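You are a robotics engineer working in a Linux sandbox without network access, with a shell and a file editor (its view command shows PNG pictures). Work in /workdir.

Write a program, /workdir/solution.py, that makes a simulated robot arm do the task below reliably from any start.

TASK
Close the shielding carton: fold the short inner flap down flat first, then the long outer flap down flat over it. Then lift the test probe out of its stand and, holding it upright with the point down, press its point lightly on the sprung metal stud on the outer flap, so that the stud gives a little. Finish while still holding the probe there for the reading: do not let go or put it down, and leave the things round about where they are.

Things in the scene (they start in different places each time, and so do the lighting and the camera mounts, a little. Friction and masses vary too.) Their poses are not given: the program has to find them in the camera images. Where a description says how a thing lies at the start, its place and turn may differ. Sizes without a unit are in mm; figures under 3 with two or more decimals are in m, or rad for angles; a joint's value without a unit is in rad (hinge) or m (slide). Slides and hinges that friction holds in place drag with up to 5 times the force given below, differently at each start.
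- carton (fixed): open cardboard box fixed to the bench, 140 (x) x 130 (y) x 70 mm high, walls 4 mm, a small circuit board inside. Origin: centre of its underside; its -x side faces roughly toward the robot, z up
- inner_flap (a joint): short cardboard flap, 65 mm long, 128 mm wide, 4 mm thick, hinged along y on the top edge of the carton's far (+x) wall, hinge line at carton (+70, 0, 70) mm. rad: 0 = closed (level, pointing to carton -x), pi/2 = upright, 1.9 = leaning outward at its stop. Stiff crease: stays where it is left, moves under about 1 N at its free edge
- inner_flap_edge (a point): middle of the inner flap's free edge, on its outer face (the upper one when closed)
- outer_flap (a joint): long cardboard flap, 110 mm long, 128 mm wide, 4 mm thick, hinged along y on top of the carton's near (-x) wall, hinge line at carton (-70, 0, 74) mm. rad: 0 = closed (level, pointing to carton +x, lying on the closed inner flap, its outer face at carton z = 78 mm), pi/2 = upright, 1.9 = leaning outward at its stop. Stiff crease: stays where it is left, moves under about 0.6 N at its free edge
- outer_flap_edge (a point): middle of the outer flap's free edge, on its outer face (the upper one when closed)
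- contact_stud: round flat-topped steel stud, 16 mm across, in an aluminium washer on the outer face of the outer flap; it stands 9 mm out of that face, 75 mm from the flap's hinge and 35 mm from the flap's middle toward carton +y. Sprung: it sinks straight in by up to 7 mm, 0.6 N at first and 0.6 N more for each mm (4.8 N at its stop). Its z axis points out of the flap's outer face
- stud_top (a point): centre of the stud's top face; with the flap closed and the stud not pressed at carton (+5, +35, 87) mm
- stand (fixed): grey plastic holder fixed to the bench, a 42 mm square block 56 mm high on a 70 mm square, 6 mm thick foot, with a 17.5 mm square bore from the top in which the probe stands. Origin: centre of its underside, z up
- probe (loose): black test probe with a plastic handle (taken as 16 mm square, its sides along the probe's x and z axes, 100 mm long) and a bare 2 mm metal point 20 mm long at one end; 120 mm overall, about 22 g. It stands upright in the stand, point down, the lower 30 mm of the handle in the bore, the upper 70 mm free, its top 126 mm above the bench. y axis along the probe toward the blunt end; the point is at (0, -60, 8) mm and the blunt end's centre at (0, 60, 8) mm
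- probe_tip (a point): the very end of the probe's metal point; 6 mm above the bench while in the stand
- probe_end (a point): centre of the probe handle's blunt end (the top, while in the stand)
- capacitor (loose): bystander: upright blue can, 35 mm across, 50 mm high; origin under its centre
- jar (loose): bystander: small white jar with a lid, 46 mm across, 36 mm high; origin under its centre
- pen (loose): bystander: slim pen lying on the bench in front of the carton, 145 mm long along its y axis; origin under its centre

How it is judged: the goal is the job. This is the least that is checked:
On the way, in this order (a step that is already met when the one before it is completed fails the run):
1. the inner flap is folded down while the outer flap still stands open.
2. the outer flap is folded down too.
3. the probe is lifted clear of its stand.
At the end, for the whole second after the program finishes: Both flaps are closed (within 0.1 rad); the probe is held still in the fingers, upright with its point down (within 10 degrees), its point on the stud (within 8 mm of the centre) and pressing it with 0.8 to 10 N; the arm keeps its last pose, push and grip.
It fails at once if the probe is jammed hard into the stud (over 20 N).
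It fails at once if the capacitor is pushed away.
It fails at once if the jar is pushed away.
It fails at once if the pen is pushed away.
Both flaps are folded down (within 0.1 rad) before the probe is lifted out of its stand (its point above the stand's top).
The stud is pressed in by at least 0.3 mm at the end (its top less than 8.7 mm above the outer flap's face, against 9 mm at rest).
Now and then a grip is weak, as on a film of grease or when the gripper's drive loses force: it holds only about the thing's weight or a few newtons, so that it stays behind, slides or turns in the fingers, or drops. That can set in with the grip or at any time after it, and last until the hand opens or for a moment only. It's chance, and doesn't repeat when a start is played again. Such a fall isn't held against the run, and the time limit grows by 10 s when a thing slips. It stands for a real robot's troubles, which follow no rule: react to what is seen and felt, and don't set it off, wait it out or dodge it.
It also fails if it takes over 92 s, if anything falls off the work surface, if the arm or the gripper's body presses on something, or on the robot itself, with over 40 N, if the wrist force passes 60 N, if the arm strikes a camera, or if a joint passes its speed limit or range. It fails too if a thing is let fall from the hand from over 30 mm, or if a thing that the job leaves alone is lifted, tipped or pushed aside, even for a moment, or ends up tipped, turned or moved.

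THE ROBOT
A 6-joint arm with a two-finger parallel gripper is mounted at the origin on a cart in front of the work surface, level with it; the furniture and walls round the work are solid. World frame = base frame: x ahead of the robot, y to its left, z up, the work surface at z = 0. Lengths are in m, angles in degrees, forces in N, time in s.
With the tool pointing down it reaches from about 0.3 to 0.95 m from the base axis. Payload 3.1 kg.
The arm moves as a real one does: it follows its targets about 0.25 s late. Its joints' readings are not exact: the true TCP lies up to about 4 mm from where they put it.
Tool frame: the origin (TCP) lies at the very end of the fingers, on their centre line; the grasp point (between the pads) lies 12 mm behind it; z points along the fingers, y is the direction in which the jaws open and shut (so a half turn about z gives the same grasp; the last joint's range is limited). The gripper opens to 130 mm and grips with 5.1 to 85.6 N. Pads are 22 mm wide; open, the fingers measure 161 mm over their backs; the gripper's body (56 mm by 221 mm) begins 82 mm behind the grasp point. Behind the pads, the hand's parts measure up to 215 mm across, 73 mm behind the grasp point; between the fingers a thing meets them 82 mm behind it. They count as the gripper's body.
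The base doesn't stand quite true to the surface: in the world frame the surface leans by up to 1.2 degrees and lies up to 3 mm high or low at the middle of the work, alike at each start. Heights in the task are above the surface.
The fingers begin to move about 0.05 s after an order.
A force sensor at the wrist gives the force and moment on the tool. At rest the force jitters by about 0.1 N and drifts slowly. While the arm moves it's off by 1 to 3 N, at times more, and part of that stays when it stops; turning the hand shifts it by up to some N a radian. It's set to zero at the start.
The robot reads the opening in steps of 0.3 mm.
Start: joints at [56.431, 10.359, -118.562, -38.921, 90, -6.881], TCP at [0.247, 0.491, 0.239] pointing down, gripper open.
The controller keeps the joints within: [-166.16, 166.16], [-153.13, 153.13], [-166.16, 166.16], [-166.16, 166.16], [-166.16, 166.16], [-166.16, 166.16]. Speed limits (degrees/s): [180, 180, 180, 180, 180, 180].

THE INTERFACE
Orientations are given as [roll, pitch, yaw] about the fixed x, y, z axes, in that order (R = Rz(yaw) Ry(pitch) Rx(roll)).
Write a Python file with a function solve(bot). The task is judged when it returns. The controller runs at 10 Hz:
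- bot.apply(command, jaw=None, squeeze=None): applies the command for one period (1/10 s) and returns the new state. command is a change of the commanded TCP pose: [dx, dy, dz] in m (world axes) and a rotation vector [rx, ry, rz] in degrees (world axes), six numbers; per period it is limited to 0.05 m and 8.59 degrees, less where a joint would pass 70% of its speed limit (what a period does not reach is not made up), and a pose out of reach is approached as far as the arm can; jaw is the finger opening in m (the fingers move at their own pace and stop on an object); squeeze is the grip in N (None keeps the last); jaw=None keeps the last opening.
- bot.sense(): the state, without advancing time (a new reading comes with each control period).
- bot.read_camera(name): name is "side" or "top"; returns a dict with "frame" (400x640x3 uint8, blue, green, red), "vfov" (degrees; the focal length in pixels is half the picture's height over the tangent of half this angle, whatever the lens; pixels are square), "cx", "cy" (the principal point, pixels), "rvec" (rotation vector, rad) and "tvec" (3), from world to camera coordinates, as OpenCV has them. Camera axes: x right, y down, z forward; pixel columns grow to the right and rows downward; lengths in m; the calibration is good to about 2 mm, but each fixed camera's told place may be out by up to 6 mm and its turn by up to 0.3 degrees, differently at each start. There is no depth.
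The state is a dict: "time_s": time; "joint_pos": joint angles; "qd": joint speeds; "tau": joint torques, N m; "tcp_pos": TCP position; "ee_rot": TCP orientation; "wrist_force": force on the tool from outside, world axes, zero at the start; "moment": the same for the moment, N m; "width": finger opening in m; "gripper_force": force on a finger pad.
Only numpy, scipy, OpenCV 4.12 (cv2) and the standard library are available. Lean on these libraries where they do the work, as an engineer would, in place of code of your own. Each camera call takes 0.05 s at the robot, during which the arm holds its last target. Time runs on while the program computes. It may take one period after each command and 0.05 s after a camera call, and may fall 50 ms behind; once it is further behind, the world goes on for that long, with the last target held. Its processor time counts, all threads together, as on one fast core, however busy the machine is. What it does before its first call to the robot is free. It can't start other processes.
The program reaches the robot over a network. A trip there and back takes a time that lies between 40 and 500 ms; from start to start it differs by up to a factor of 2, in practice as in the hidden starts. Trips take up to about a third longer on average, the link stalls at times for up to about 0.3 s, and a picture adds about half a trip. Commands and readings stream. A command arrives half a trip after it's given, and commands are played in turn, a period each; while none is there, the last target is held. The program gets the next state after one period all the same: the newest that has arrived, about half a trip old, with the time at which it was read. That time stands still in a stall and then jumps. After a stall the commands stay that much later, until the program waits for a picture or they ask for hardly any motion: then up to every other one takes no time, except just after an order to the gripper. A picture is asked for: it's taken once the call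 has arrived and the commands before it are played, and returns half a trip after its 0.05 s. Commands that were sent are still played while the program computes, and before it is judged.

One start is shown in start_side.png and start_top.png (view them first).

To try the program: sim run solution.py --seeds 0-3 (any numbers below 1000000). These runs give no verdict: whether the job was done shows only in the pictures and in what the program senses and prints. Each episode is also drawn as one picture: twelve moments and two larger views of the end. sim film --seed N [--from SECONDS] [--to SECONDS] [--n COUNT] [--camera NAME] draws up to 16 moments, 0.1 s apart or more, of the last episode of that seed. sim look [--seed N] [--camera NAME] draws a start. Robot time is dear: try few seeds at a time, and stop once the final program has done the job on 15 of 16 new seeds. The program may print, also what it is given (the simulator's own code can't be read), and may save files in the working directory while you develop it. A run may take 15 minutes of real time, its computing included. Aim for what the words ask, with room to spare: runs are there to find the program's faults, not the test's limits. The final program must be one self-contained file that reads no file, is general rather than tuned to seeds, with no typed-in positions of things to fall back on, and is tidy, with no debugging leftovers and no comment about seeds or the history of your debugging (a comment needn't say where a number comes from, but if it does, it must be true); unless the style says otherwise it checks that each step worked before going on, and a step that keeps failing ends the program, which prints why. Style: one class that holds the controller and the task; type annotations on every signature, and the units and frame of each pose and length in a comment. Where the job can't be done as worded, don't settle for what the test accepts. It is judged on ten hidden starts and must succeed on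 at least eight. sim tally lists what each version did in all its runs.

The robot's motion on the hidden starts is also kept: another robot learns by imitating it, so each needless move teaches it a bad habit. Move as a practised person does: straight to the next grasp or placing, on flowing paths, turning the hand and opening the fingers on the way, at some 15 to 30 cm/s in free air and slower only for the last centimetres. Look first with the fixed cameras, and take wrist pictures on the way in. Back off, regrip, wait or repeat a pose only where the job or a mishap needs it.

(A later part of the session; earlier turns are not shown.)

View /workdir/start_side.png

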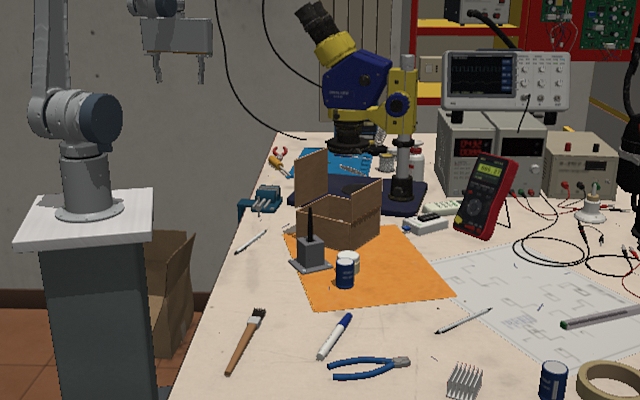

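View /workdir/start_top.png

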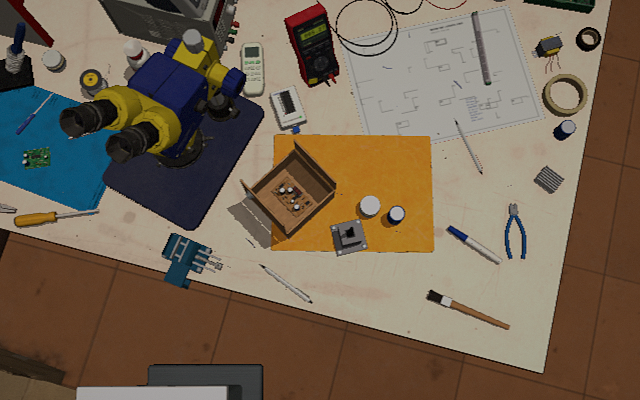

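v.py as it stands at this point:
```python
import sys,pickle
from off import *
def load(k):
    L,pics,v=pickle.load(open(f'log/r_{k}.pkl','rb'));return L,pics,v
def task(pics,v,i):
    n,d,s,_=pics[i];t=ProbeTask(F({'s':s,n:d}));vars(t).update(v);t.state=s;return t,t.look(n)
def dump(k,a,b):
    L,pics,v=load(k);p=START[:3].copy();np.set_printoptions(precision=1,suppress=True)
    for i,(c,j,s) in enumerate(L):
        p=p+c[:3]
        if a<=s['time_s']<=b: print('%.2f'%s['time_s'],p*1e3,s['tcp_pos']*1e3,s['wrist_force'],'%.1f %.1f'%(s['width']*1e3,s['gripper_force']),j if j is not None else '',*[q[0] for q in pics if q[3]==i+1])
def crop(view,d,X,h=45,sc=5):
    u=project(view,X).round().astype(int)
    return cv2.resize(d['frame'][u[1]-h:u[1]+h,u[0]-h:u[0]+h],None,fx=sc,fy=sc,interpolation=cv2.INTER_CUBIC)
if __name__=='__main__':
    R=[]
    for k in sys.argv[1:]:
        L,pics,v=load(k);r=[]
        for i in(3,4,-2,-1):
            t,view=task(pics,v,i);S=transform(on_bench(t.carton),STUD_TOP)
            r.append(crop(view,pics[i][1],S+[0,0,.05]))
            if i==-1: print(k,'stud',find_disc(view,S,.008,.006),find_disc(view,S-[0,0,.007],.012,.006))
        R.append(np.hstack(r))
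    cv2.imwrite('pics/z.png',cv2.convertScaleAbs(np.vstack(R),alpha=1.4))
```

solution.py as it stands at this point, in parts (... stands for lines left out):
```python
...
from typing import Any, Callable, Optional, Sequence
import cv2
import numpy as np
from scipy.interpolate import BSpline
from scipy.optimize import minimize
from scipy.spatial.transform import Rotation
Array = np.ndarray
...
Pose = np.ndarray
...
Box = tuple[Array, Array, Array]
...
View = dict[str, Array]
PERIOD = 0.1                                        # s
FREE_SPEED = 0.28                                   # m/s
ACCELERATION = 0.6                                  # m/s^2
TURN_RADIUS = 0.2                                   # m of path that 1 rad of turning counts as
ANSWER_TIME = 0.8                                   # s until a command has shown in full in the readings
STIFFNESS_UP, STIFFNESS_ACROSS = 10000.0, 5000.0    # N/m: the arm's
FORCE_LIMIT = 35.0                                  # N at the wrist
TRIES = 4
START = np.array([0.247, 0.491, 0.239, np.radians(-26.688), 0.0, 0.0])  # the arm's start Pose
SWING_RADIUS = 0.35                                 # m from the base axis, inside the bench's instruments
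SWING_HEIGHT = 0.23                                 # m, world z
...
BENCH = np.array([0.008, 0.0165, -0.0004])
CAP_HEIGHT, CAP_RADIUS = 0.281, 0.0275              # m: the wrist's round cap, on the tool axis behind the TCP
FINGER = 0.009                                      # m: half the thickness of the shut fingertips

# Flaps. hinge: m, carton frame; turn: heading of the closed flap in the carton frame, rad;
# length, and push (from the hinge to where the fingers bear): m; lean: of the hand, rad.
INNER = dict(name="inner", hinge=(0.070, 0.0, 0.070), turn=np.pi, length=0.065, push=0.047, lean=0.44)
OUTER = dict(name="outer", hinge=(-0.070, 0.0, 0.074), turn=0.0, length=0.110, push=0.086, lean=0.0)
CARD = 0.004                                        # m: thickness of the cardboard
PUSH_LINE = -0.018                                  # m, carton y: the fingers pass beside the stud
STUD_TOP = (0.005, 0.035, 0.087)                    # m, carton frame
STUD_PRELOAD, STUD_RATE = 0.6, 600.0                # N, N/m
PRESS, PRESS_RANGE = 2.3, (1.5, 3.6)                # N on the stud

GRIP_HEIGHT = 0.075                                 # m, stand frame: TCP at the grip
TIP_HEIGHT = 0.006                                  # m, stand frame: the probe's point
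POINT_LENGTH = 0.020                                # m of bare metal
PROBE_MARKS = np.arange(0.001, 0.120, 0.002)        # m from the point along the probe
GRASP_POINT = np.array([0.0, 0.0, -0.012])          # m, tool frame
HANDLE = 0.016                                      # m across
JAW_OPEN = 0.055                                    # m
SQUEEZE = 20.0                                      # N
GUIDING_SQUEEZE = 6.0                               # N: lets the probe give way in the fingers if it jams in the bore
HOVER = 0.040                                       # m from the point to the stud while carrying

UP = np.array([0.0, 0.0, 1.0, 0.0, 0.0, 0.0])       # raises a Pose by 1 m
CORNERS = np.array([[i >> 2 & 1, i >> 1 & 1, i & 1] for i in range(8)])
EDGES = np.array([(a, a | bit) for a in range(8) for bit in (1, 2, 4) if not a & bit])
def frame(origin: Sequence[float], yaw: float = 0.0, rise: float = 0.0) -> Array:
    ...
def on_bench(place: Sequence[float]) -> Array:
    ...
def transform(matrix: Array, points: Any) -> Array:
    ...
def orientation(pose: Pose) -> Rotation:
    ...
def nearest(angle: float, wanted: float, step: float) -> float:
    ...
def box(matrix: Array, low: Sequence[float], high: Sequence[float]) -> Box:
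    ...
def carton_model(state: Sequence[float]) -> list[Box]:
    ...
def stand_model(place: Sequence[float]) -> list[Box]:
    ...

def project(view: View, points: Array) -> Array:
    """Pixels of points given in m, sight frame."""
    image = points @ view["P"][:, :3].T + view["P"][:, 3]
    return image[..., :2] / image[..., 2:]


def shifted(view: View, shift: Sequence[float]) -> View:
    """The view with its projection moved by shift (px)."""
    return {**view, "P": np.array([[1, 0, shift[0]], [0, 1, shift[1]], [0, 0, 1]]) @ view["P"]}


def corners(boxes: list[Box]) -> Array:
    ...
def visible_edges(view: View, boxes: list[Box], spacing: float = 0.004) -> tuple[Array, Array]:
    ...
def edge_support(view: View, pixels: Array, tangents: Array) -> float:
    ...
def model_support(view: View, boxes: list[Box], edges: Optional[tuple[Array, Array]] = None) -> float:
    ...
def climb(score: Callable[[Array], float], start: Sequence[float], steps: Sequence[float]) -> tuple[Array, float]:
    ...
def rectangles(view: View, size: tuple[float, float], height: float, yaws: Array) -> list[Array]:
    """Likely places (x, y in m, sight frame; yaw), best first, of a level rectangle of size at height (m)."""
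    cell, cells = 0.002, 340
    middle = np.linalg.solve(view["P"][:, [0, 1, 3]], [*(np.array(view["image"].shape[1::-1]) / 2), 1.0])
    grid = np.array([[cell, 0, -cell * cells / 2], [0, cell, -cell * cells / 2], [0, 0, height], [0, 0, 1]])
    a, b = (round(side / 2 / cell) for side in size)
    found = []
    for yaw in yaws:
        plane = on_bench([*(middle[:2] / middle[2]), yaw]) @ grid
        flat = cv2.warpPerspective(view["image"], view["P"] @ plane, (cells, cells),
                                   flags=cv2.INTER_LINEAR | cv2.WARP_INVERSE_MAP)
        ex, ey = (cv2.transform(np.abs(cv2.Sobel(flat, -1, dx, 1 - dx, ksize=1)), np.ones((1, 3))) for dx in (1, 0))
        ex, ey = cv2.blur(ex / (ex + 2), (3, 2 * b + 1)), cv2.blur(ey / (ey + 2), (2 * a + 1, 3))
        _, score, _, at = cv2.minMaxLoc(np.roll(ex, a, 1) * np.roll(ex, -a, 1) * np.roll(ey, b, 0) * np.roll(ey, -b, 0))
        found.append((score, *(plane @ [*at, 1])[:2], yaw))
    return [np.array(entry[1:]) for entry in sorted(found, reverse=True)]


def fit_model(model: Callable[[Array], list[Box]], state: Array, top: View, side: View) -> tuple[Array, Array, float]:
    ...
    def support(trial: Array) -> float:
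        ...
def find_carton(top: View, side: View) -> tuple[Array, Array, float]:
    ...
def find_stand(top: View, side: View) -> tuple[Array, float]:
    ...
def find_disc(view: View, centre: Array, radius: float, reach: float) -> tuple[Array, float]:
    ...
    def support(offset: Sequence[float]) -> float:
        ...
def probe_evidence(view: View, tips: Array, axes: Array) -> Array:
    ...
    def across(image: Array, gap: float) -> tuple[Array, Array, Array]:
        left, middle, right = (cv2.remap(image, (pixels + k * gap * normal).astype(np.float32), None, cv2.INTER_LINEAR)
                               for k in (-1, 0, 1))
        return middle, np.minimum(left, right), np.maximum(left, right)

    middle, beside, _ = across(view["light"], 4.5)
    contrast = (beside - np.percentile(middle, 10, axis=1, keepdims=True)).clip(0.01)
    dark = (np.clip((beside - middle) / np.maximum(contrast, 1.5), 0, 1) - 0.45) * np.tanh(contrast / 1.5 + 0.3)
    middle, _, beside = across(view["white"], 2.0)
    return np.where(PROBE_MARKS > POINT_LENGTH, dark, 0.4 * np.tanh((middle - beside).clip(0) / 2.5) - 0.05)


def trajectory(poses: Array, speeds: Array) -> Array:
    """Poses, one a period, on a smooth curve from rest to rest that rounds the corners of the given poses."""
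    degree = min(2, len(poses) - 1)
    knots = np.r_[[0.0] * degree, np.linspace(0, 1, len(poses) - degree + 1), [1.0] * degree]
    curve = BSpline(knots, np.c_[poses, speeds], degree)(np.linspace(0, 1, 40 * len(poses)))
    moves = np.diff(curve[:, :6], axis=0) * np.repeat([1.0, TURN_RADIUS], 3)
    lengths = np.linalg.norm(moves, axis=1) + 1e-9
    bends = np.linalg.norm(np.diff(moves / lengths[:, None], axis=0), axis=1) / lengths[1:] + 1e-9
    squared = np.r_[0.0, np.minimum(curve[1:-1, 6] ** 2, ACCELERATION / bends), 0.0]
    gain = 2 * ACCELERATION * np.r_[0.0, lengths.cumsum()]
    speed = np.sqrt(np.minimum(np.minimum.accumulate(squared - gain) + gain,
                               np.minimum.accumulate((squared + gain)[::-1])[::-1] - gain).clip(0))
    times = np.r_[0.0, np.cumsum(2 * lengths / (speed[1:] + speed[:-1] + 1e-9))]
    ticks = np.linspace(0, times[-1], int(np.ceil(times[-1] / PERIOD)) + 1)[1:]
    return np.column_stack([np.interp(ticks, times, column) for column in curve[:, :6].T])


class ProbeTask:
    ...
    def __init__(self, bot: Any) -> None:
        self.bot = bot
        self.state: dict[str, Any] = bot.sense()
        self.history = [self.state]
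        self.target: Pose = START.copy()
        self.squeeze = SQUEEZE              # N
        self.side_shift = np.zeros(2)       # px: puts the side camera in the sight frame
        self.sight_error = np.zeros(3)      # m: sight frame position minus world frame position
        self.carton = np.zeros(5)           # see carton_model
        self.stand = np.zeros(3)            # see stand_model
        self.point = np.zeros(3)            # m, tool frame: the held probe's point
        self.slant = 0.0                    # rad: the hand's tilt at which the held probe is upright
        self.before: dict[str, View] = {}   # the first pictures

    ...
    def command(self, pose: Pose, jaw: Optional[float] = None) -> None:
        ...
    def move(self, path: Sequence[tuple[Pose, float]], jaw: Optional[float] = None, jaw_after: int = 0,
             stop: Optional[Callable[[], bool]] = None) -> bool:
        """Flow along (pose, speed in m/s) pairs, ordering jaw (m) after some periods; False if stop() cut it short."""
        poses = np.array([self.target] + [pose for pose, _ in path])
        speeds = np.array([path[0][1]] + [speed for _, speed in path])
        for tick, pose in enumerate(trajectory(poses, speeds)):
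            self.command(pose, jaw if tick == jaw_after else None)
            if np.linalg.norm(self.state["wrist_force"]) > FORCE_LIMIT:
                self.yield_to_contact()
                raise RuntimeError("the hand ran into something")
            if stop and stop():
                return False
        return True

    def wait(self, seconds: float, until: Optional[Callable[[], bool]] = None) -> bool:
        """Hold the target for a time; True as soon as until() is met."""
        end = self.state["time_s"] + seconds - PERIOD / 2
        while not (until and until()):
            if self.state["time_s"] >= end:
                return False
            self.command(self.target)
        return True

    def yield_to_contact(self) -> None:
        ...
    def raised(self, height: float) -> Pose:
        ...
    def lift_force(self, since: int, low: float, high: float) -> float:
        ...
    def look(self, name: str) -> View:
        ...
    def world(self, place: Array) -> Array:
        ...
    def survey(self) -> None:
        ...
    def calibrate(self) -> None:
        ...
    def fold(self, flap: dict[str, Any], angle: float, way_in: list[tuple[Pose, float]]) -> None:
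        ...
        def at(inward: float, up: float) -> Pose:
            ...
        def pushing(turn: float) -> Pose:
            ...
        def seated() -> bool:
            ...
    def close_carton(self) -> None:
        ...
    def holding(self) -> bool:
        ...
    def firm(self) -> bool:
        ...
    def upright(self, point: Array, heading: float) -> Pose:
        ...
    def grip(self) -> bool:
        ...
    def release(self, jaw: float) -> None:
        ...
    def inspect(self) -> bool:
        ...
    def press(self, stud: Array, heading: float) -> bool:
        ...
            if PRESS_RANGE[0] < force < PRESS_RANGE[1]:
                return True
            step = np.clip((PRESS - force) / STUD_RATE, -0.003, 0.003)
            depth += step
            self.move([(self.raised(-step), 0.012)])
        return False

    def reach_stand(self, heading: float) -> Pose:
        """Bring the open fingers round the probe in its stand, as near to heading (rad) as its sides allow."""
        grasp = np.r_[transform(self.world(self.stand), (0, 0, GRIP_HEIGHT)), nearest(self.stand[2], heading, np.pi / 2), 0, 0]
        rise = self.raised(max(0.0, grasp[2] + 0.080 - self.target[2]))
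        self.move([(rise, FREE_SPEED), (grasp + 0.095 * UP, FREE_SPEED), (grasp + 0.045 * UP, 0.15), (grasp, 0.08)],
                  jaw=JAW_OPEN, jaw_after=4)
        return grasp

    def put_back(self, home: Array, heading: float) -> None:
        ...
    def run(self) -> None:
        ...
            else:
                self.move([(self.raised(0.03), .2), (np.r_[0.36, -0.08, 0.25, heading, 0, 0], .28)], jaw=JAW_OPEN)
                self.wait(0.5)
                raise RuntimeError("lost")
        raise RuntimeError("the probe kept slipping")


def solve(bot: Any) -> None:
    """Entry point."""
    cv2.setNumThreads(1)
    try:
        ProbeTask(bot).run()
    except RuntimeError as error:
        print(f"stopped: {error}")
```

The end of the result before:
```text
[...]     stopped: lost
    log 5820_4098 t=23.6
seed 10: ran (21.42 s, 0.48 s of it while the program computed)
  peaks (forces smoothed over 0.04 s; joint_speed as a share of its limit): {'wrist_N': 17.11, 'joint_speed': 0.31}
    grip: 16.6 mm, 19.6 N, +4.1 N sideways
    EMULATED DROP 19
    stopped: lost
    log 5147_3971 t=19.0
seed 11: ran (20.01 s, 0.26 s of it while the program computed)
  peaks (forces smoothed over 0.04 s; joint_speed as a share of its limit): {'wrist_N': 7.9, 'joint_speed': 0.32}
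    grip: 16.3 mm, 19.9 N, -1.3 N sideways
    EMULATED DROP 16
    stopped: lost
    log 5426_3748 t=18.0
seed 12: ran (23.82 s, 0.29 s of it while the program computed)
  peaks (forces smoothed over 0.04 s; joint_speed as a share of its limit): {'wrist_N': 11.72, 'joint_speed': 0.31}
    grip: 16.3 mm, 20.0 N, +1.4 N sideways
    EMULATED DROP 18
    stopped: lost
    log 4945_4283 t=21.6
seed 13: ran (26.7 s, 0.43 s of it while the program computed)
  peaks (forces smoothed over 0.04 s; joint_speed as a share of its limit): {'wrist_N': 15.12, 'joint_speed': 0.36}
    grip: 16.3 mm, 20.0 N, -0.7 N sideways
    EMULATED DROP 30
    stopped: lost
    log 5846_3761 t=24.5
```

```bash
cd /workdir; cat > t9.py <<'E'
from v import *
R=[]
for k in sys.argv[1:]:
    L,pics,v=load(k);r=[]
    for i in(-1,-2):
        t,w=task(pics,v,i);X=np.r_[(t.carton[:2]+t.stand[:2])/2,.04]
        r.append(crop(w,pics[i][1],X,80,3))
    R.append(np.hstack(r))
cv2.imwrite('pics/z.png',cv2.convertScaleAbs(np.vstack([np.hstack(R[i:i+2]) for i in range(0,len(R),2)]),alpha=1.2))
E
python3 t9.py 4817_4103 5820_4098 5147_3971 5426_3748 4945_4283 5846_3761; python3 -c "
from v import *
dump('5820_4098',17.5,21.5)"
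```

View /workdir/pics/z.png

```text
17.53 [ 531.4 -414.4   74.9] [ 533.2 -413.5  126.6] [ 0.  -0.4 -0.2] 55.1 0.0 
17.62 [ 531.4 -414.4   72. ] [ 533.4 -412.7  115.5] [-0.1  0.1 -0.3] 55.1 0.0 
17.73 [ 531.4 -414.4   72. ] [ 534.  -412.1  102. ] [ 0.2  0.4 -0.1] 55.1 0.0 
17.82 [ 531.4 -414.4   72. ] [ 533.5 -412.3   90.9] [ 0.1  0.4 -0.6] 55.1 0.0 
17.93 [ 531.4 -414.4   72. ] [ 532.6 -412.9   81.5] [ 0.1  0.3 -0.3] 55.1 0.0 
18.02 [ 531.4 -414.4   72. ] [ 532.1 -413.3   76.8] [ 0.2  0.5 -0.3] 55.1 0.0 0.0
18.12 [ 531.4 -414.4   72. ] [ 531.9 -413.7   74.3] [-0.3 -0.1 -0.3] 55.1 0.0 
18.23 [ 531.4 -414.4   72. ] [ 531.7 -414.    72.9] [-0.1  0.3 -0.1] 51.5 0.0 
18.32 [ 531.4 -414.4   72. ] [ 531.6 -414.    72.3] [-0.1  0.3 -0.1] 29.6 0.0 
18.40 [ 531.4 -414.4   72. ] [ 533.2 -414.3   73. ] [11.1 -3.1 -6.1] 16.6 19.4 
18.52 [ 531.4 -414.4   72. ] [ 533.3 -414.5   73. ] [10.  -3.5 -3. ] 16.6 19.5 
18.62 [ 533.8 -415.2   72. ] [ 533.3 -414.7   73.1] [ 7.5 -2.4  0.4] 17.2 3.8 
18.73 [ 533.8 -415.2   72. ] [ 533.2 -414.7   73.1] [ 6.2 -1.9  0.5] 17.2 3.2 0.055
18.82 [ 533.8 -415.2   72. ] [ 533.2 -414.7   73.1] [ 6.1 -1.7  0.2] 17.2 3.1 
18.93 [ 533.8 -415.2   72. ] [ 532.7 -414.7   72.7] [-0.1  1.3  0.7] 19.4 0.0 
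19.03 [ 533.8 -415.2   72. ] [ 531.3 -414.7   71. ] [-0.3  0.4 -0.3] 44.6 0.0 
19.13 [ 533.8 -415.2   72. ] [ 532.1 -414.6   70.8] [-0.3  0.  -0.2] 53.7 0.0 
19.23 [ 533.8 -415.2   72. ] [ 532.6 -415.    71.2] [-0.1  0.1  0. ] 54.8 0.0 
19.33 [ 533.8 -415.2   72. ] [ 533.  -415.1   71.3] [ 0.2  0.2 -0.1] 54.8 0.0 
19.43 [ 533.8 -415.2   72. ] [ 533.3 -415.    71.4] [ 0.1  0.3 -0.2] 55.1 0.0 
19.53 [ 533.8 -415.2   72. ] [ 533.6 -414.9   71.5] [ 0.2  0.4 -0.2] 55.1 0.0 0.0
19.62 [ 533.8 -415.2   72. ] [ 533.7 -414.8   71.5] [0.2 0.1 0. ] 55.1 0.0 
19.72 [ 533.8 -415.2   72. ] [ 533.8 -414.7   71.5] [ 0.2  0.3 -0.3] 53.7 0.0 
19.83 [ 533.8 -415.2   72. ] [ 533.9 -414.7   71.5] [-0.1  0.3 -0.1] 27.1 0.0 
19.93 [ 533.8 -415.2   72. ] [ 534.3 -414.8   71.8] [ 1.8 -0.6 -0.5] 16.3 19.8 
20.03 [ 533.8 -415.2   72. ] [ 534.3 -414.8   71.8] [ 1.4 -0.1 -0.3] 16.3 19.8 
20.11 [ 533.8 -415.2   74.9] [ 534.3 -414.8   71.8] [ 1.3 -0.3 -0.2] 16.3 19.8 
20.23 [ 533.8 -415.2   80. ] [ 534.3 -414.8   71.8] [ 1.4 -0.  -0.3] 16.3 19.8 
20.33 [ 533.8 -415.2   85.2] [ 534.3 -414.8   71.8] [ 1.9  0.2 -0.5] 16.3 19.8 
20.43 [ 533.8 -415.2   90.8] [ 534.2 -414.8   71.8] [ 2.4 -0.6  0.4] 16.3 19.8 
20.53 [ 533.8 -415.2   96.8] [ 534.2 -414.5   72.8] [ 5.1 -1.6 -2.4] 16.6 19.9 
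20.60 [ 533.8 -415.2  103.8] [ 534.2 -414.4   75.2] [ 4.6 -1.  -2.1] 16.6 19.9 
20.73 [ 533.8 -415.2  112.1] [ 534.  -414.4   81.7] [ 4.  -1.1 -1.7] 16.6 19.9 0.03
20.83 [ 533.8 -415.2  122.8] [ 533.9 -414.5   87.2] [ 3.2 -0.6 -1.4] 16.6 19.9 
20.86 [ 533.8 -415.2  136.5] [ 533.9 -414.5   88.6] [ 3.1 -0.3 -1.2] 16.6 19.9 
21.00 [ 533.8 -415.2  153.2] [ 533.1 -414.3   97.1] [-0.3  0.2 -0.9] 27.4 0.1 0.0
21.13 [ 533.5 -414.5  156. ] [ 533.5 -414.6  107.9] [ 0.2  0.2 -0.4] 29.9 0.0 0.055
21.20 [ 530.6 -408.9  162.1] [ 533.6 -414.6  113.9] [ 0.3  0.4 -0.7] 29.9 0.0 
21.32 [ 524.6 -397.4  169. ] [ 533.8 -414.7  127.7] [-0.2  0.1 -0.8] 11.9 0.0 
21.43 [ 516.2 -381.2  176. ] [ 534.2 -415.   140.9] [-0.3 -0.1  0.7] 34.6 0.0
```

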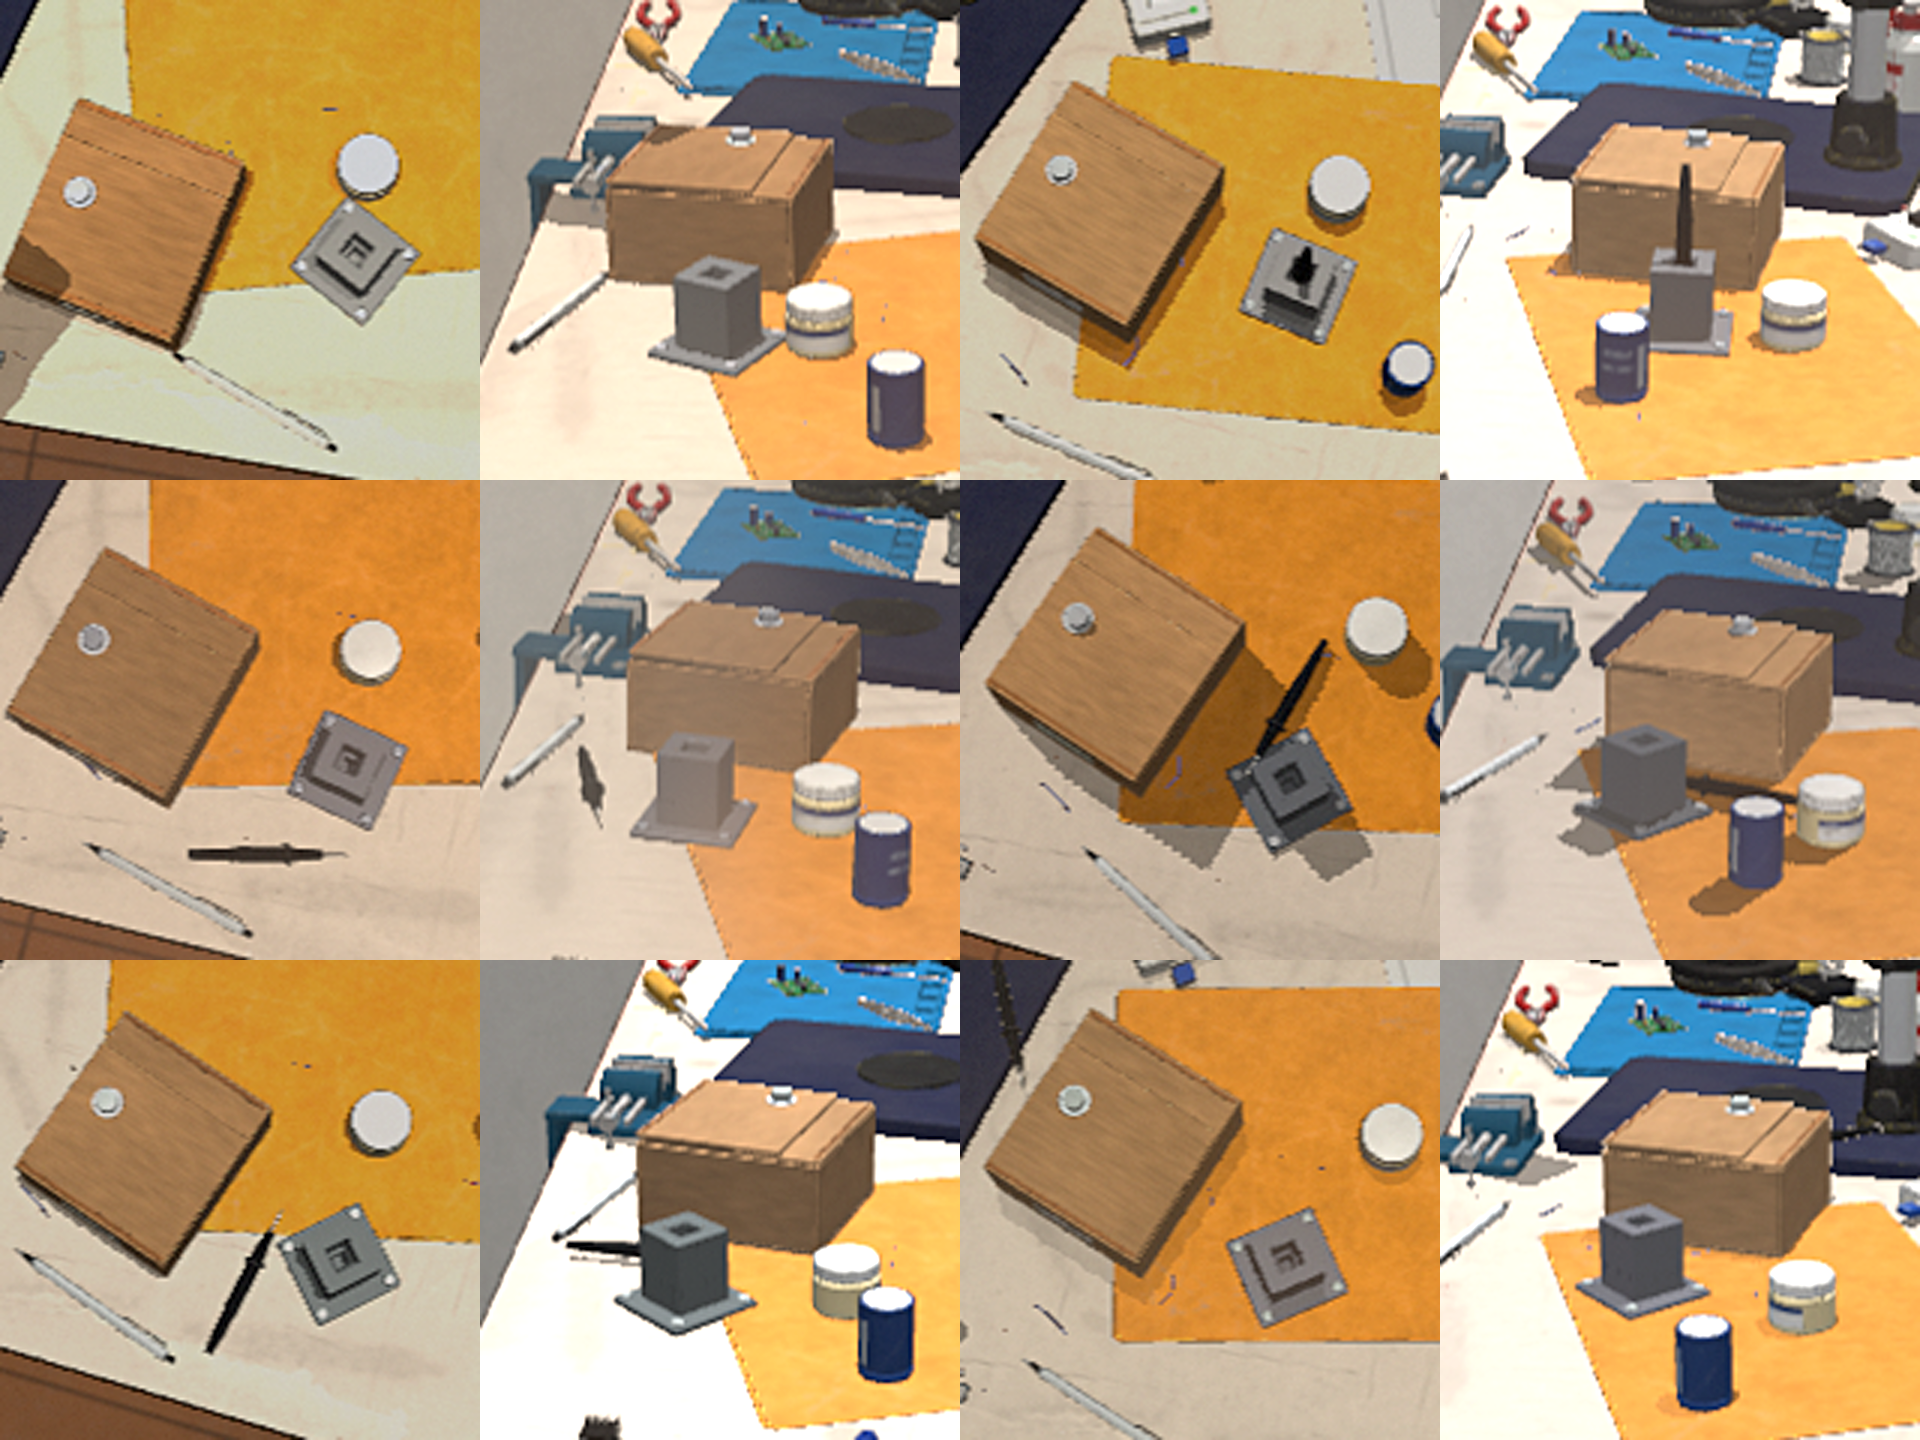

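```bash
cd /workdir; cat > t10.py <<'E'
from v import *
np.set_printoptions(precision=1,suppress=True,linewidth=220)
I=[]
for k,a,b in(('5147_3971',(348,854),(190,854)),('4945_4283',(279,1212-480),(208,1353-480)),('5426_3748',(1250-960,770),(1325-960,640))):
    L,pics,v=load(k);t,w=task(pics,v,-1);u0=project(w,np.r_[(t.carton[:2]+t.stand[:2])/2,.04]).round()
    a,b=[(np.array(p)-[0,480]+.5)/3-.5-80+u0 for p in(a,b)]
    e=(b-a)/np.linalg.norm(b-a);n=e[::-1]*[1,-1];s=w['P'][0,0]
    mm=1/2.18
    A=np.c_[e*mm/8,n*mm/8,a-e*mm*15-n*mm*20]
    I.append(cv2.warpAffine(pics[-1][1]['frame'],A,(1200,320),flags=cv2.INTER_CUBIC|cv2.WARP_INVERSE_MAP))
    for d in range(0,121,10): cv2.line(I[-1],((d+15)*8,0),((d+15)*8,30),(0,0,255))
cv2.imwrite('pics/z.png',np.vstack(I))
for f in sorted(glob.glob('log/r_*')):
    L,pics,v=load(f[6:-4]);t,w=task(pics,v,0)
    c=cv2.HoughCircles(np.uint8(w['white']*15),cv2.HOUGH_GRADIENT_ALT,1,10,param1=150,param2=.75,minRadius=6,maxRadius=14)
    print(f,c[0].tolist() if c is not None else None)
E
python3 t10.py | cut -c1-260; python3 -c "
import pickle,cv2
cv2.imwrite('pics/z2.png',pickle.load(open('log/r_4817_4103.pkl','rb'))[1][-1][1]['frame'])"
```

View /workdir/pics/z.png

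View /workdir/pics/z2.png

```text
log/r_4817_4103.pkl [[565.0, 9.0, 8.819149017333984], [344.0, 204.0, 10.001617431640625], [171.0, 44.0, 9.00496768951416], [407.0, 190.0, 8.79265308380127]]
log/r_4945_4283.pkl [[587.0, 39.0, 10.667102813720703], [92.0, 65.0, 10.931401252746582], [360.0, 204.0, 9.980618476867676], [191.0, 28.0, 8.639485359191895], [404.0, 203.0, 7.119648456573486]]
log/r_5147_3971.pkl [[570.0, 23.0, 9.7296142578125], [76.0, 74.0, 9.959321022033691], [334.0, 194.0, 10.084689140319824], [39.0, 54.0, 10.499326705932617], [176.0, 33.0, 8.934311866760254]]
log/r_5349_3759.pkl [[577.0, 17.0, 10.191134452819824], [236.0, 32.0, 10.298933029174805], [335.0, 168.0, 10.106822967529297], [69.0, 62.0, 10.478362083435059], [174.0, 20.0, 9.142879486083984], [395.0, 194.0, 8.557210922241211], [28.0, 40.0, 9.660938262939453
log/r_5403_4854.pkl [[590.0, 20.0, 10.82541275024414], [387.0, 169.0, 10.326918601989746], [250.0, 40.0, 11.369790077209473], [90.0, 69.0, 9.794288635253906], [189.0, 28.0, 8.877174377441406], [410.0, 159.0, 8.191566467285156]]
log/r_5412_3923.pkl [[583.0, 12.0, 10.066289901733398], [77.0, 62.0, 10.224435806274414], [355.0, 187.0, 10.549193382263184], [179.0, 20.0, 9.114011764526367], [385.0, 214.0, 7.763352394104004]]
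log/r_5420_4335.pkl [[94.0, 71.0, 10.074197769165039], [598.0, 32.0, 9.948009490966797], [386.0, 207.0, 10.861345291137695], [71.0, 115.0, 10.88293170928955], [196.0, 30.0, 9.007203102111816]]
log/r_5422_4671.pkl [[581.0, 30.0, 10.15011215209961], [78.0, 83.0, 9.728166580200195], [240.0, 52.0, 10.230114936828613], [387.0, 199.0, 10.145947456359863], [119.0, 150.0, 11.413899421691895], [179.0, 41.0, 9.30491828918457]]
log/r_5426_3748.pkl [[92.0, 75.0, 10.25818157196045], [594.0, 41.0, 10.35745906829834], [356.0, 184.0, 10.081299781799316], [193.0, 34.0, 8.893736839294434]]
log/r_5463_4086.pkl [[583.0, 18.0, 9.700533866882324], [358.0, 169.0, 9.84384536743164], [86.0, 73.0, 10.150272369384766], [245.0, 41.0, 9.997598648071289], [185.0, 29.0, 8.777511596679688], [47.0, 52.0, 9.520434379577637], [126.0, 388.0, 10.423903465270996]]
log/r_5625_4102.pkl [[590.0, 29.0, 9.981964111328125], [90.0, 60.0, 10.147523880004883], [350.0, 152.0, 10.47241497039795], [190.0, 22.0, 8.970436096191406], [389.0, 198.0, 8.151015281677246], [82.0, 99.0, 10.585436820983887]]
log/r_5628_3525.pkl [[578.0, 24.0, 9.730382919311523], [87.0, 82.0, 11.089045524597168], [358.0, 215.0, 10.124579429626465], [185.0, 37.0, 8.79354190826416], [559.0, 113.0, 7.574561595916748]]
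log/r_5820_4098.pkl [[608.0, 52.0, 10.243828773498535], [362.0, 165.0, 10.484573364257812], [110.0, 54.0, 10.96725845336914], [146.0, 117.0, 11.293582916259766], [212.0, 19.0, 8.7447509765625], [578.0, 139.0, 7.667654991149902], [74.0, 29.0, 9.330185890197754]
log/r_5846_3761.pkl [[88.0, 64.0, 9.951407432556152], [595.0, 10.0, 9.543699264526367], [366.0, 163.0, 9.952327728271484], [185.0, 21.0, 9.084982872009277], [411.0, 202.0, 7.203254699707031]]
```

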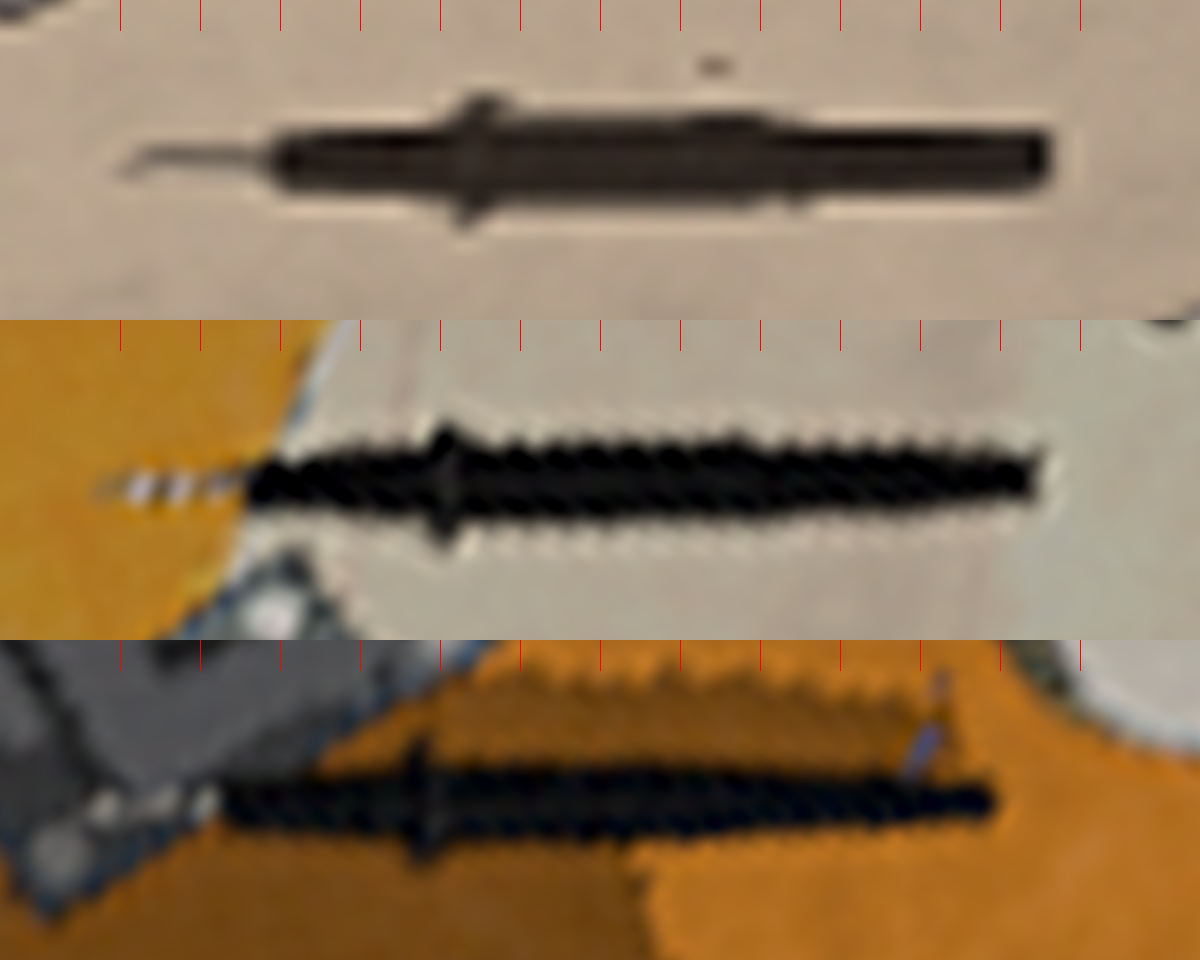

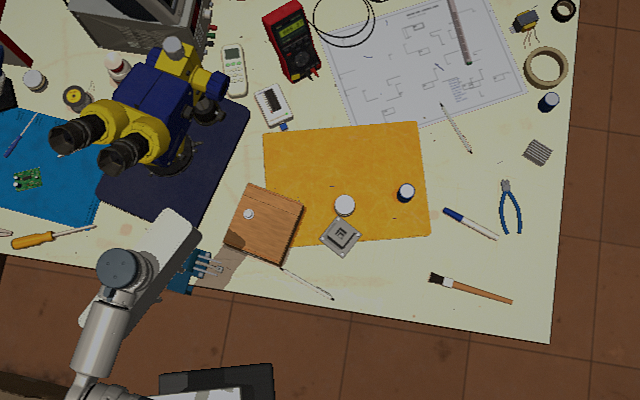

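```bash
cd /workdir; python3 - <<'E'
s=open('solution.py').read()
s=s.replace('''def shifted(''','''def on_level(view: View, pixel: Sequence[float], height: float) -> Array:
    """The point (m, sight frame) seen at a pixel, at a height (m) above the bench."""
    level = np.array([[1, 0, 0], [0, 1, 0], BENCH + (0, 0, height), [0, 0, 1]])
    point = level @ np.linalg.solve(view["P"] @ level, [*pixel, 1.0])
    return point[:3] / point[3]


def sample(image: Array, pixels: Array) -> Array:
    """The image's values at a table of pixels."""
    return cv2.remap(image, pixels.astype(np.float32), None, cv2.INTER_LINEAR)


def shifted(''')
s=s.replace('''    middle = np.linalg.solve(view["P"][:, [0, 1, 3]], [*(np.array(view["image"].shape[1::-1]) / 2), 1.0])
''','''    middle = on_level(view, np.array(view["image"].shape[1::-1]) / 2, 0.0)
''').replace("[*(middle[:2] / middle[2]), yaw]","[*middle[:2], yaw]")
s=s.replace('''(cv2.remap(image, (pixels + k * gap * normal).astype(np.float32), None, cv2.INTER_LINEAR)
                               for k in (-1, 0, 1))''','''(sample(image, pixels + k * gap * normal) for k in (-1, 0, 1))''')
s=s.replace('''def trajectory(''','''def stands_out(image: Array) -> Array:
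    """By how much each pixel is brighter than its wider surroundings."""
    return image - cv2.medianBlur(np.uint8(image * 15), 31) / np.float32(15)


def gap_to(points: Array, boxes: list[Box]) -> float:
    """The least level distance (m) from points to upright boxes, both in the sight frame."""
    return min(np.linalg.norm(((high - low) / 2 - np.abs(transform(np.linalg.inv(matrix), points) - (low + high) / 2))
                              [:, :2].clip(max=0), axis=1).min() for matrix, low, high in boxes)


def find_lying_probe(top: View, carton: Array) -> Optional[tuple[Array, Array]]:
    """The point (m, sight frame) and unit axis of the probe lying flat on the bench or the closed carton, if seen."""
    lid = [box(on_bench(carton), (-70, -65, 0), (70, 65, 78))]
    dark = cv2.morphologyEx(top["light"], cv2.MORPH_BLACKHAT, np.ones((11, 11))) > 0.4 * top["light"]
    lines = cv2.HoughLinesP(np.uint8(dark), 1, np.pi / 90, 25, minLineLength=28, maxLineGap=1)
    turn, along, aside = (grid.reshape(-1, 1) for grid in np.meshgrid(
        np.radians(np.arange(-9, 10, 1.5)), np.arange(-0.02, 0.02, 0.002), np.arange(-0.004, 0.0041, 0.002)))
    best, found = 12.0, None
    for ends in ([] if lines is None else lines.reshape(-1, 2, 2)):
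        on_lid = gap_to(on_level(top, ends.mean(axis=0), LID + HANDLE / 2)[None], lid) == 0
        first, last = (on_level(top, end, HANDLE / 2 + LID * on_lid) for end in ends)
        if np.linalg.norm(first[:2] - carton[:2]) > FALL_RANGE:
            continue
        for way in (last - first, first - last):
            angles = np.arctan2(way[1], way[0]) + turn
            axes = np.c_[np.cos(angles), np.sin(angles), 0 * angles]
            normals = np.cross(axes, (0, 0, 1))
            tips = (first + last) / 2 + (along - 0.070) * axes + aside * normals
            scores = probe_evidence(top, tips, axes).sum(axis=1)
            # The finger guard, a dark bump on both sides of the handle, tells the two ends apart.
            flanks = (tips + GUARD * axes)[:, None] + np.array([-0.006, 0.0, 0.006])[:, None] * axes[:, None]
            for side in (-0.006, 0.006):
                light = sample(top["light"], project(top, flanks + side * normals[:, None]))
                scores += 0.6 * (light[:, ::2].min(axis=1) - light[:, 1]).clip(-3, 3)
            if scores.max() > best:
                best, found = scores.max(), (tips[scores.argmax()], axes[scores.argmax()])
    return found


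def trajectory(''')
s=s.replace('''PUSH_LINE =''','''LID = 0.078                                         # m, carton z: the closed outer flap's face
PUSH_LINE =''')
s=s.replace('''PROBE_MARKS =''','''GUARD = 0.045                                       # m from the point to the finger guard
PROBE_MARKS =''')
s=s.replace('''JAW_OPEN = 0.055     ''','''JAW_OPEN, JAW_NARROW = 0.055, 0.030     ''').replace("0.030                                    # m\nSQ","0.030                 # m\nSQ")
s=s.replace('''
UP = np''','''FALL_RANGE = 0.35                                   # m round the carton in which a fallen probe is sought
FREE_SIDE = 0.125                                   # m, carton y: the hand stays on this side of the instruments

UP = np''')
a=s.index('    def reach_stand');b=s.index('def solve(')
s=s[:a]+'''    def take_from_stand(self, heading: float) -> bool:
        """Grip the probe in its stand, as near to heading (rad) as its sides allow; True if the grip is firm."""
        seat = transform(self.world(self.stand), (0, 0, GRIP_HEIGHT))
        grasp = np.r_[seat, nearest(self.stand[2], heading, np.pi / 2), 0, 0]
        if np.linalg.norm(self.target[:3] - seat) > 0.03:
            rise = self.raised(max(0.0, seat[2] + 0.080 - self.target[2]))
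            self.move([(rise, FREE_SPEED), (grasp + 0.095 * UP, FREE_SPEED), (grasp + 0.045 * UP, 0.15), (grasp, 0.08)],
                      jaw=JAW_OPEN, jaw_after=4)
        else:
            self.move([(np.r_[self.home[:2], grasp[2:]], 0.05)])
        self.point, self.slant = np.array([0.0, 0.0, GRIP_HEIGHT - TIP_HEIGHT]), 0.0
        firm = self.grip()
        self.home = np.r_[self.target[:2], seat[2] - self.point[2], grasp[3]]
        return firm

    def carry(self, hover: Pose, by_way_of: list[Pose]) -> bool:
        """Lift the probe straight up and bring it to the hover pose; False if the grip weakens on the way."""
        path = [(self.raised(0.025), 0.05), (self.raised(0.06), 0.15)]
        path += [(pose, 0.2) for pose in by_way_of] or [(self.raised(0.135), FREE_SPEED)]
        return self.move(path + [(hover, FREE_SPEED)], stop=lambda: not self.firm())

    def probe_stud(self, heading: float, by_way_of: list[Pose]) -> bool:
        """Carry the gripped probe to the stud and press it; heading in rad."""
        stud = transform(self.world(self.carton), STUD_TOP)
        if not (self.carry(self.upright(stud, heading) + HOVER * UP, by_way_of) and self.inspect() and self.firm()):
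            return False
        hover = self.upright(stud, heading) + HOVER * UP
        if hover[5] != self.target[5]:
            self.move([(hover, 0.08)])
        return self.press(stud, heading)

    # Mishaps

    def put_back(self) -> None:
        """Stand the probe in its bore again, if it is still in the fingers."""
        path = []
        if np.linalg.norm(self.target[:2] - self.home[:2]) > 0.01:
            self.move([(self.raised(max(0.001, self.home[2] + 0.18 - self.target[2])), 0.12)])
            self.inspect()
            path = [(self.upright(self.home[:3], self.home[3]) + height * UP, 0.18) for height in (0.125, 0.115)]
        seat = self.upright(self.home[:3], self.home[3])
        path += [(seat + height * UP, speed) for height, speed in ((0.070, 0.10), (0.036, 0.04))
                 if seat[2] + height < self.target[2]]
        if path and not self.move(path, stop=lambda: not self.holding()):
            return
        self.squeeze = GUIDING_SQUEEZE
        self.move([(seat + 0.001 * UP, 0.03)])
        self.wait(0.4)

    def in_stand(self) -> bool:
        """Raise the empty hand and see whether the probe is in its stand."""
        self.move([(self.raised(max(0.001, self.home[2] + 0.19 - self.target[2])), 0.2)], jaw=JAW_OPEN)
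        self.wait(0.5)
        side, base = self.look("side"), on_bench(self.stand)
        axes = np.array([[x, 0.0, 1.0] for x in np.arange(-0.1, 0.11, 0.02)])
        tips = transform(base, (0, 0, 0.040)) - (0.040 - TIP_HEIGHT) * axes
        return probe_evidence(side, tips, axes)[:, PROBE_MARKS > 0.056].mean(axis=1).max() > 0.1

    def free_grasp(self, top: View, tip: Array, axis: Array) -> Array:
        """Where along a lying probe (point in m, sight frame; unit axis) the fingers have room, in m, sight frame."""
        clutter = np.minimum(*(np.maximum(np.abs(stands_out(view["light"])), np.abs(stands_out(view["white"])))
                               for view in (top, self.before["top"]))) > 1.5
        normal, base = np.cross(axis, (0, 0, 1)), on_bench(self.carton)
        fingers = np.array([a * axis + side * b * normal for a in np.linspace(-0.014, 0.014, 8)
                            for b in np.linspace(0.012, 0.028, 6) for side in (-1, 1)])
        body = np.array([a * axis + b * normal for a in (-0.028, 0.028) for b in (-0.11, 0.11)])
        for along in sorted(np.arange(0.035, 0.111, 0.005), key=lambda distance: abs(distance - 0.070)):
            spot = tip + along * axis
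            if spot[2] > LID / 2:
                room = np.linalg.norm(spot + fingers - transform(base, STUD_TOP), axis=1).min() > 0.010
            else:
                room = (gap_to(spot + fingers, carton_model(self.carton)[:4]) > 0.005
                        and gap_to(spot + fingers, stand_model(self.stand)) > 0
                        and sample(np.float32(clutter), project(top, spot + fingers)[None]).mean() < 0.08)
            if room and transform(np.linalg.inv(base), spot + body)[:, 1].max() < FREE_SIDE:
                return spot
        raise RuntimeError("the probe fell where the fingers have no room to take it")

    def pick_up(self) -> bool:
        """Draw the hand out of the top camera's way, find the fallen probe and grip it from above."""
        bearing = np.arctan2(self.carton[1], self.carton[0]) + 0.25
        aside = np.r_[SWING_RADIUS * np.cos(bearing), SWING_RADIUS * np.sin(bearing), SWING_HEIGHT,
                      nearest(bearing - np.pi / 2, self.target[3], np.pi), 0, 0]
        self.move([(self.raised(max(0.001, 0.18 - self.target[2])), 0.2), (aside, FREE_SPEED)], jaw=JAW_NARROW)
        for _ in range(TRIES):
            self.wait(0.4)
            top = self.look("top")
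            if found := find_lying_probe(top, self.carton):
                break
        else:
            raise RuntimeError("the probe fell and is not seen lying flat near the carton")
        tip, axis = found
        spot = self.free_grasp(top, tip, axis) - self.sight_error
        print(f"the probe lies at {spot.round(3)}")
        blunt = np.arctan2(axis[1], axis[0])
        grasp = np.r_[spot - (0, 0, 0.004), nearest(blunt - np.pi / 2, bearing - np.pi / 2, np.pi), 0, 0]
        self.move([(np.r_[grasp[:2], 0.17, grasp[3:]], FREE_SPEED), (np.r_[grasp[:2], 0.12, grasp[3:]], 0.2),
                   (grasp + 0.020 * UP, 0.08), (grasp, 0.03)])
        self.point = orientation(grasp).inv().apply(tip - self.sight_error - grasp[:3]) * (1, 0, 1)
        self.slant = -np.sign(self.point[0]) * np.pi / 2
        return self.grip()

    def regrip_on_lid(self) -> Optional[bool]:
        """Lay the probe on the carton and take it at a slant at which the arm can hold it upright.

        True if that grip is firm, None if the probe was lost on the way.
        """
        side, base = np.sign(self.slant), self.world(self.carton)
        heading = self.carton[2] - np.pi * (side > 0)
        tip = transform(base, (-0.038, 0.060, LID + HANDLE / 2))
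        laid = np.r_[0, 0, 0, heading, 0, self.slant - side * np.pi / 2]
        laid[:3] = tip - orientation(laid).apply(self.point) + (0, 0, 0.0015)
        path = [(laid + 0.015 * UP, 0.06), (laid, 0.03)]
        if np.linalg.norm(laid - self.target) > 0.01:
            over = np.r_[transform(base, (-0.038, -0.100, 0.165)), (self.target[3:] + laid[3:]) / 2]
            path = [(self.raised(0.03), 0.08), (self.raised(max(0.04, 0.17 - self.target[2])), 0.2),
                    (over, 0.2), (laid + 0.07 * UP, 0.2)] + path
            if not self.move(path, stop=lambda: not self.holding()):
                return None
            self.wait(0.4)
        self.release(JAW_NARROW)
        grasp = np.r_[transform(base, (-0.038, -0.020, LID + 0.010)), heading, 0, -side * np.pi / 4]
        if abs(grasp[5] - laid[5]) > 0.1:
            self.move([((laid + grasp) / 2 + 0.015 * UP, 0.15), (grasp, 0.06)])
        else:
            self.move([(grasp, 0.03)])
        self.point, self.slant = orientation(grasp).inv().apply(tip - grasp[:3]) * (1, 0, 1), side * np.pi / 4
        return self.grip()

    # The job

    def from_stand(self) -> bool:
        """Probe the stud, starting with the probe in its stand; False once it has fallen elsewhere."""
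        heading = self.carton[2] - 0.26     # rad: keeps the hand's long body off the instruments beside the carton
        for _ in range(TRIES + 1):
            if self.take_from_stand(heading):
                if self.probe_stud(heading, []):
                    return True
                if self.holding():
                    self.put_back()
            if self.holding():
                print("the grip did not hold: taking the probe afresh")
                self.release(JAW_OPEN)
            elif not self.in_stand():
                return False
        raise RuntimeError("the probe kept slipping")

    def from_fall(self) -> None:
        """Probe the stud, starting with the probe lying where it fell."""
        for _ in range(TRIES):
            if not self.holding() and not self.pick_up():
                self.release(JAW_NARROW)
            elif self.regrip_on_lid():
                heading = self.carton[2] - np.pi * (self.slant < 0)
                turning = np.r_[transform(self.world(self.carton), (-0.020, -0.130, 0.200)), self.carton[2] - np.pi / 2, 0, 0]
                if self.probe_stud(heading, [turning]):
                    return
        raise RuntimeError("the fallen probe could not be held on the stud")

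    def run(self) -> None:
        """Do the whole job."""
        self.survey()
        self.close_carton()
        self.calibrate()
        if not self.from_stand():
            print("the probe has fallen")
            self.from_fall()
        print("done: the probe is held on the stud")


'''+s[b:]
s=s.replace('''        self.before: dict''','''        self.home = np.zeros(4)             # the point in the stand (m, world frame) and the grip's heading there (rad)
        self.before: dict''')
s=s.replace('''    def regrip_on_lid(self) -> Optional[bool]:
        """Lay the probe on the carton and take it at a slant at which the arm can hold it upright.

        True if that grip is firm, None if the probe was lost on the way.
        """''','''    def regrip_on_lid(self) -> bool:
        """Lay the probe on the carton and take it at a slant at which the arm can hold it upright; True if firmly."""''').replace("                return None\n            self.wait(0.4)","                return False\n            self.wait(0.4)")
open('solution.py','w').write(s)
E
cat > t11.py <<'E'
from v import *
for k in '4817_4103 5820_4098 5147_3971 5426_3748 4945_4283 5846_3761'.split():
    L,pics,v=load(k);t,w=task(pics,v,-1);t.before={'top':task(pics,v,0)[1]};t0=time.time()
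    f=find_lying_probe(w,t.carton);print(k,f,time.time()-t0)
    if f:
        print('  px',project(w,f[0]),project(w,f[0]+.12*f[1]))
        try: print('  ',np.linalg.norm(t.free_grasp(w,*f)-f[0]))
        except RuntimeError as e: print(e)
    t,w=task(pics,v,-2);t.move=t.wait=lambda *a,**k:0;t.home=np.zeros(4);print('  in stand',t.in_stand())
E
python3 t11.py
```

```text
4817_4103 (array([ 0.38731375, -0.27686794,  0.08414161]), array([ 0.89079538, -0.45440466, -0.        ])) 0.1319730281829834
  px [279.97059771 266.13708007] [301.03482168 213.42876952]
   0.06999999999999999
  in stand False
5820_4098 (array([ 0.50124158, -0.29135183,  0.00687203]), array([ 0.91239907, -0.40930176, -0.        ])) 0.14493227005004883
  px [294.525909   213.03372947] [320.05750498 167.77708917]
   0.06999999999999998
  in stand True
5147_3971 None 0.0025908946990966797
  in stand False
5426_3748 (array([ 0.46390526, -0.34267878,  0.00559122]), array([ 0.87625843, -0.48184143, -0.        ])) 0.16469597816467285
  px [311.38187182 234.98262782] [338.10612443 188.81257014]
   0.07500000000000001
  in stand False
4945_4283 (array([ 0.45471328, -0.38586867,  0.00486   ]), array([-0.90347633,  0.42863799,  0.        ])) 0.16661858558654785
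  px [326.61495344 233.56769633] [302.37736619 281.54477828]
   0.06999999999999995
  in stand False
5846_3761 (array([ 0.34399389, -0.20118803,  0.00861704]), array([0.25867504, 0.9659644 , 0.        ])) 0.061717987060546875
  px [251.59647382 278.13411901] [198.99331043 265.00374703]
   0.06999999999999999
  in stand False
```

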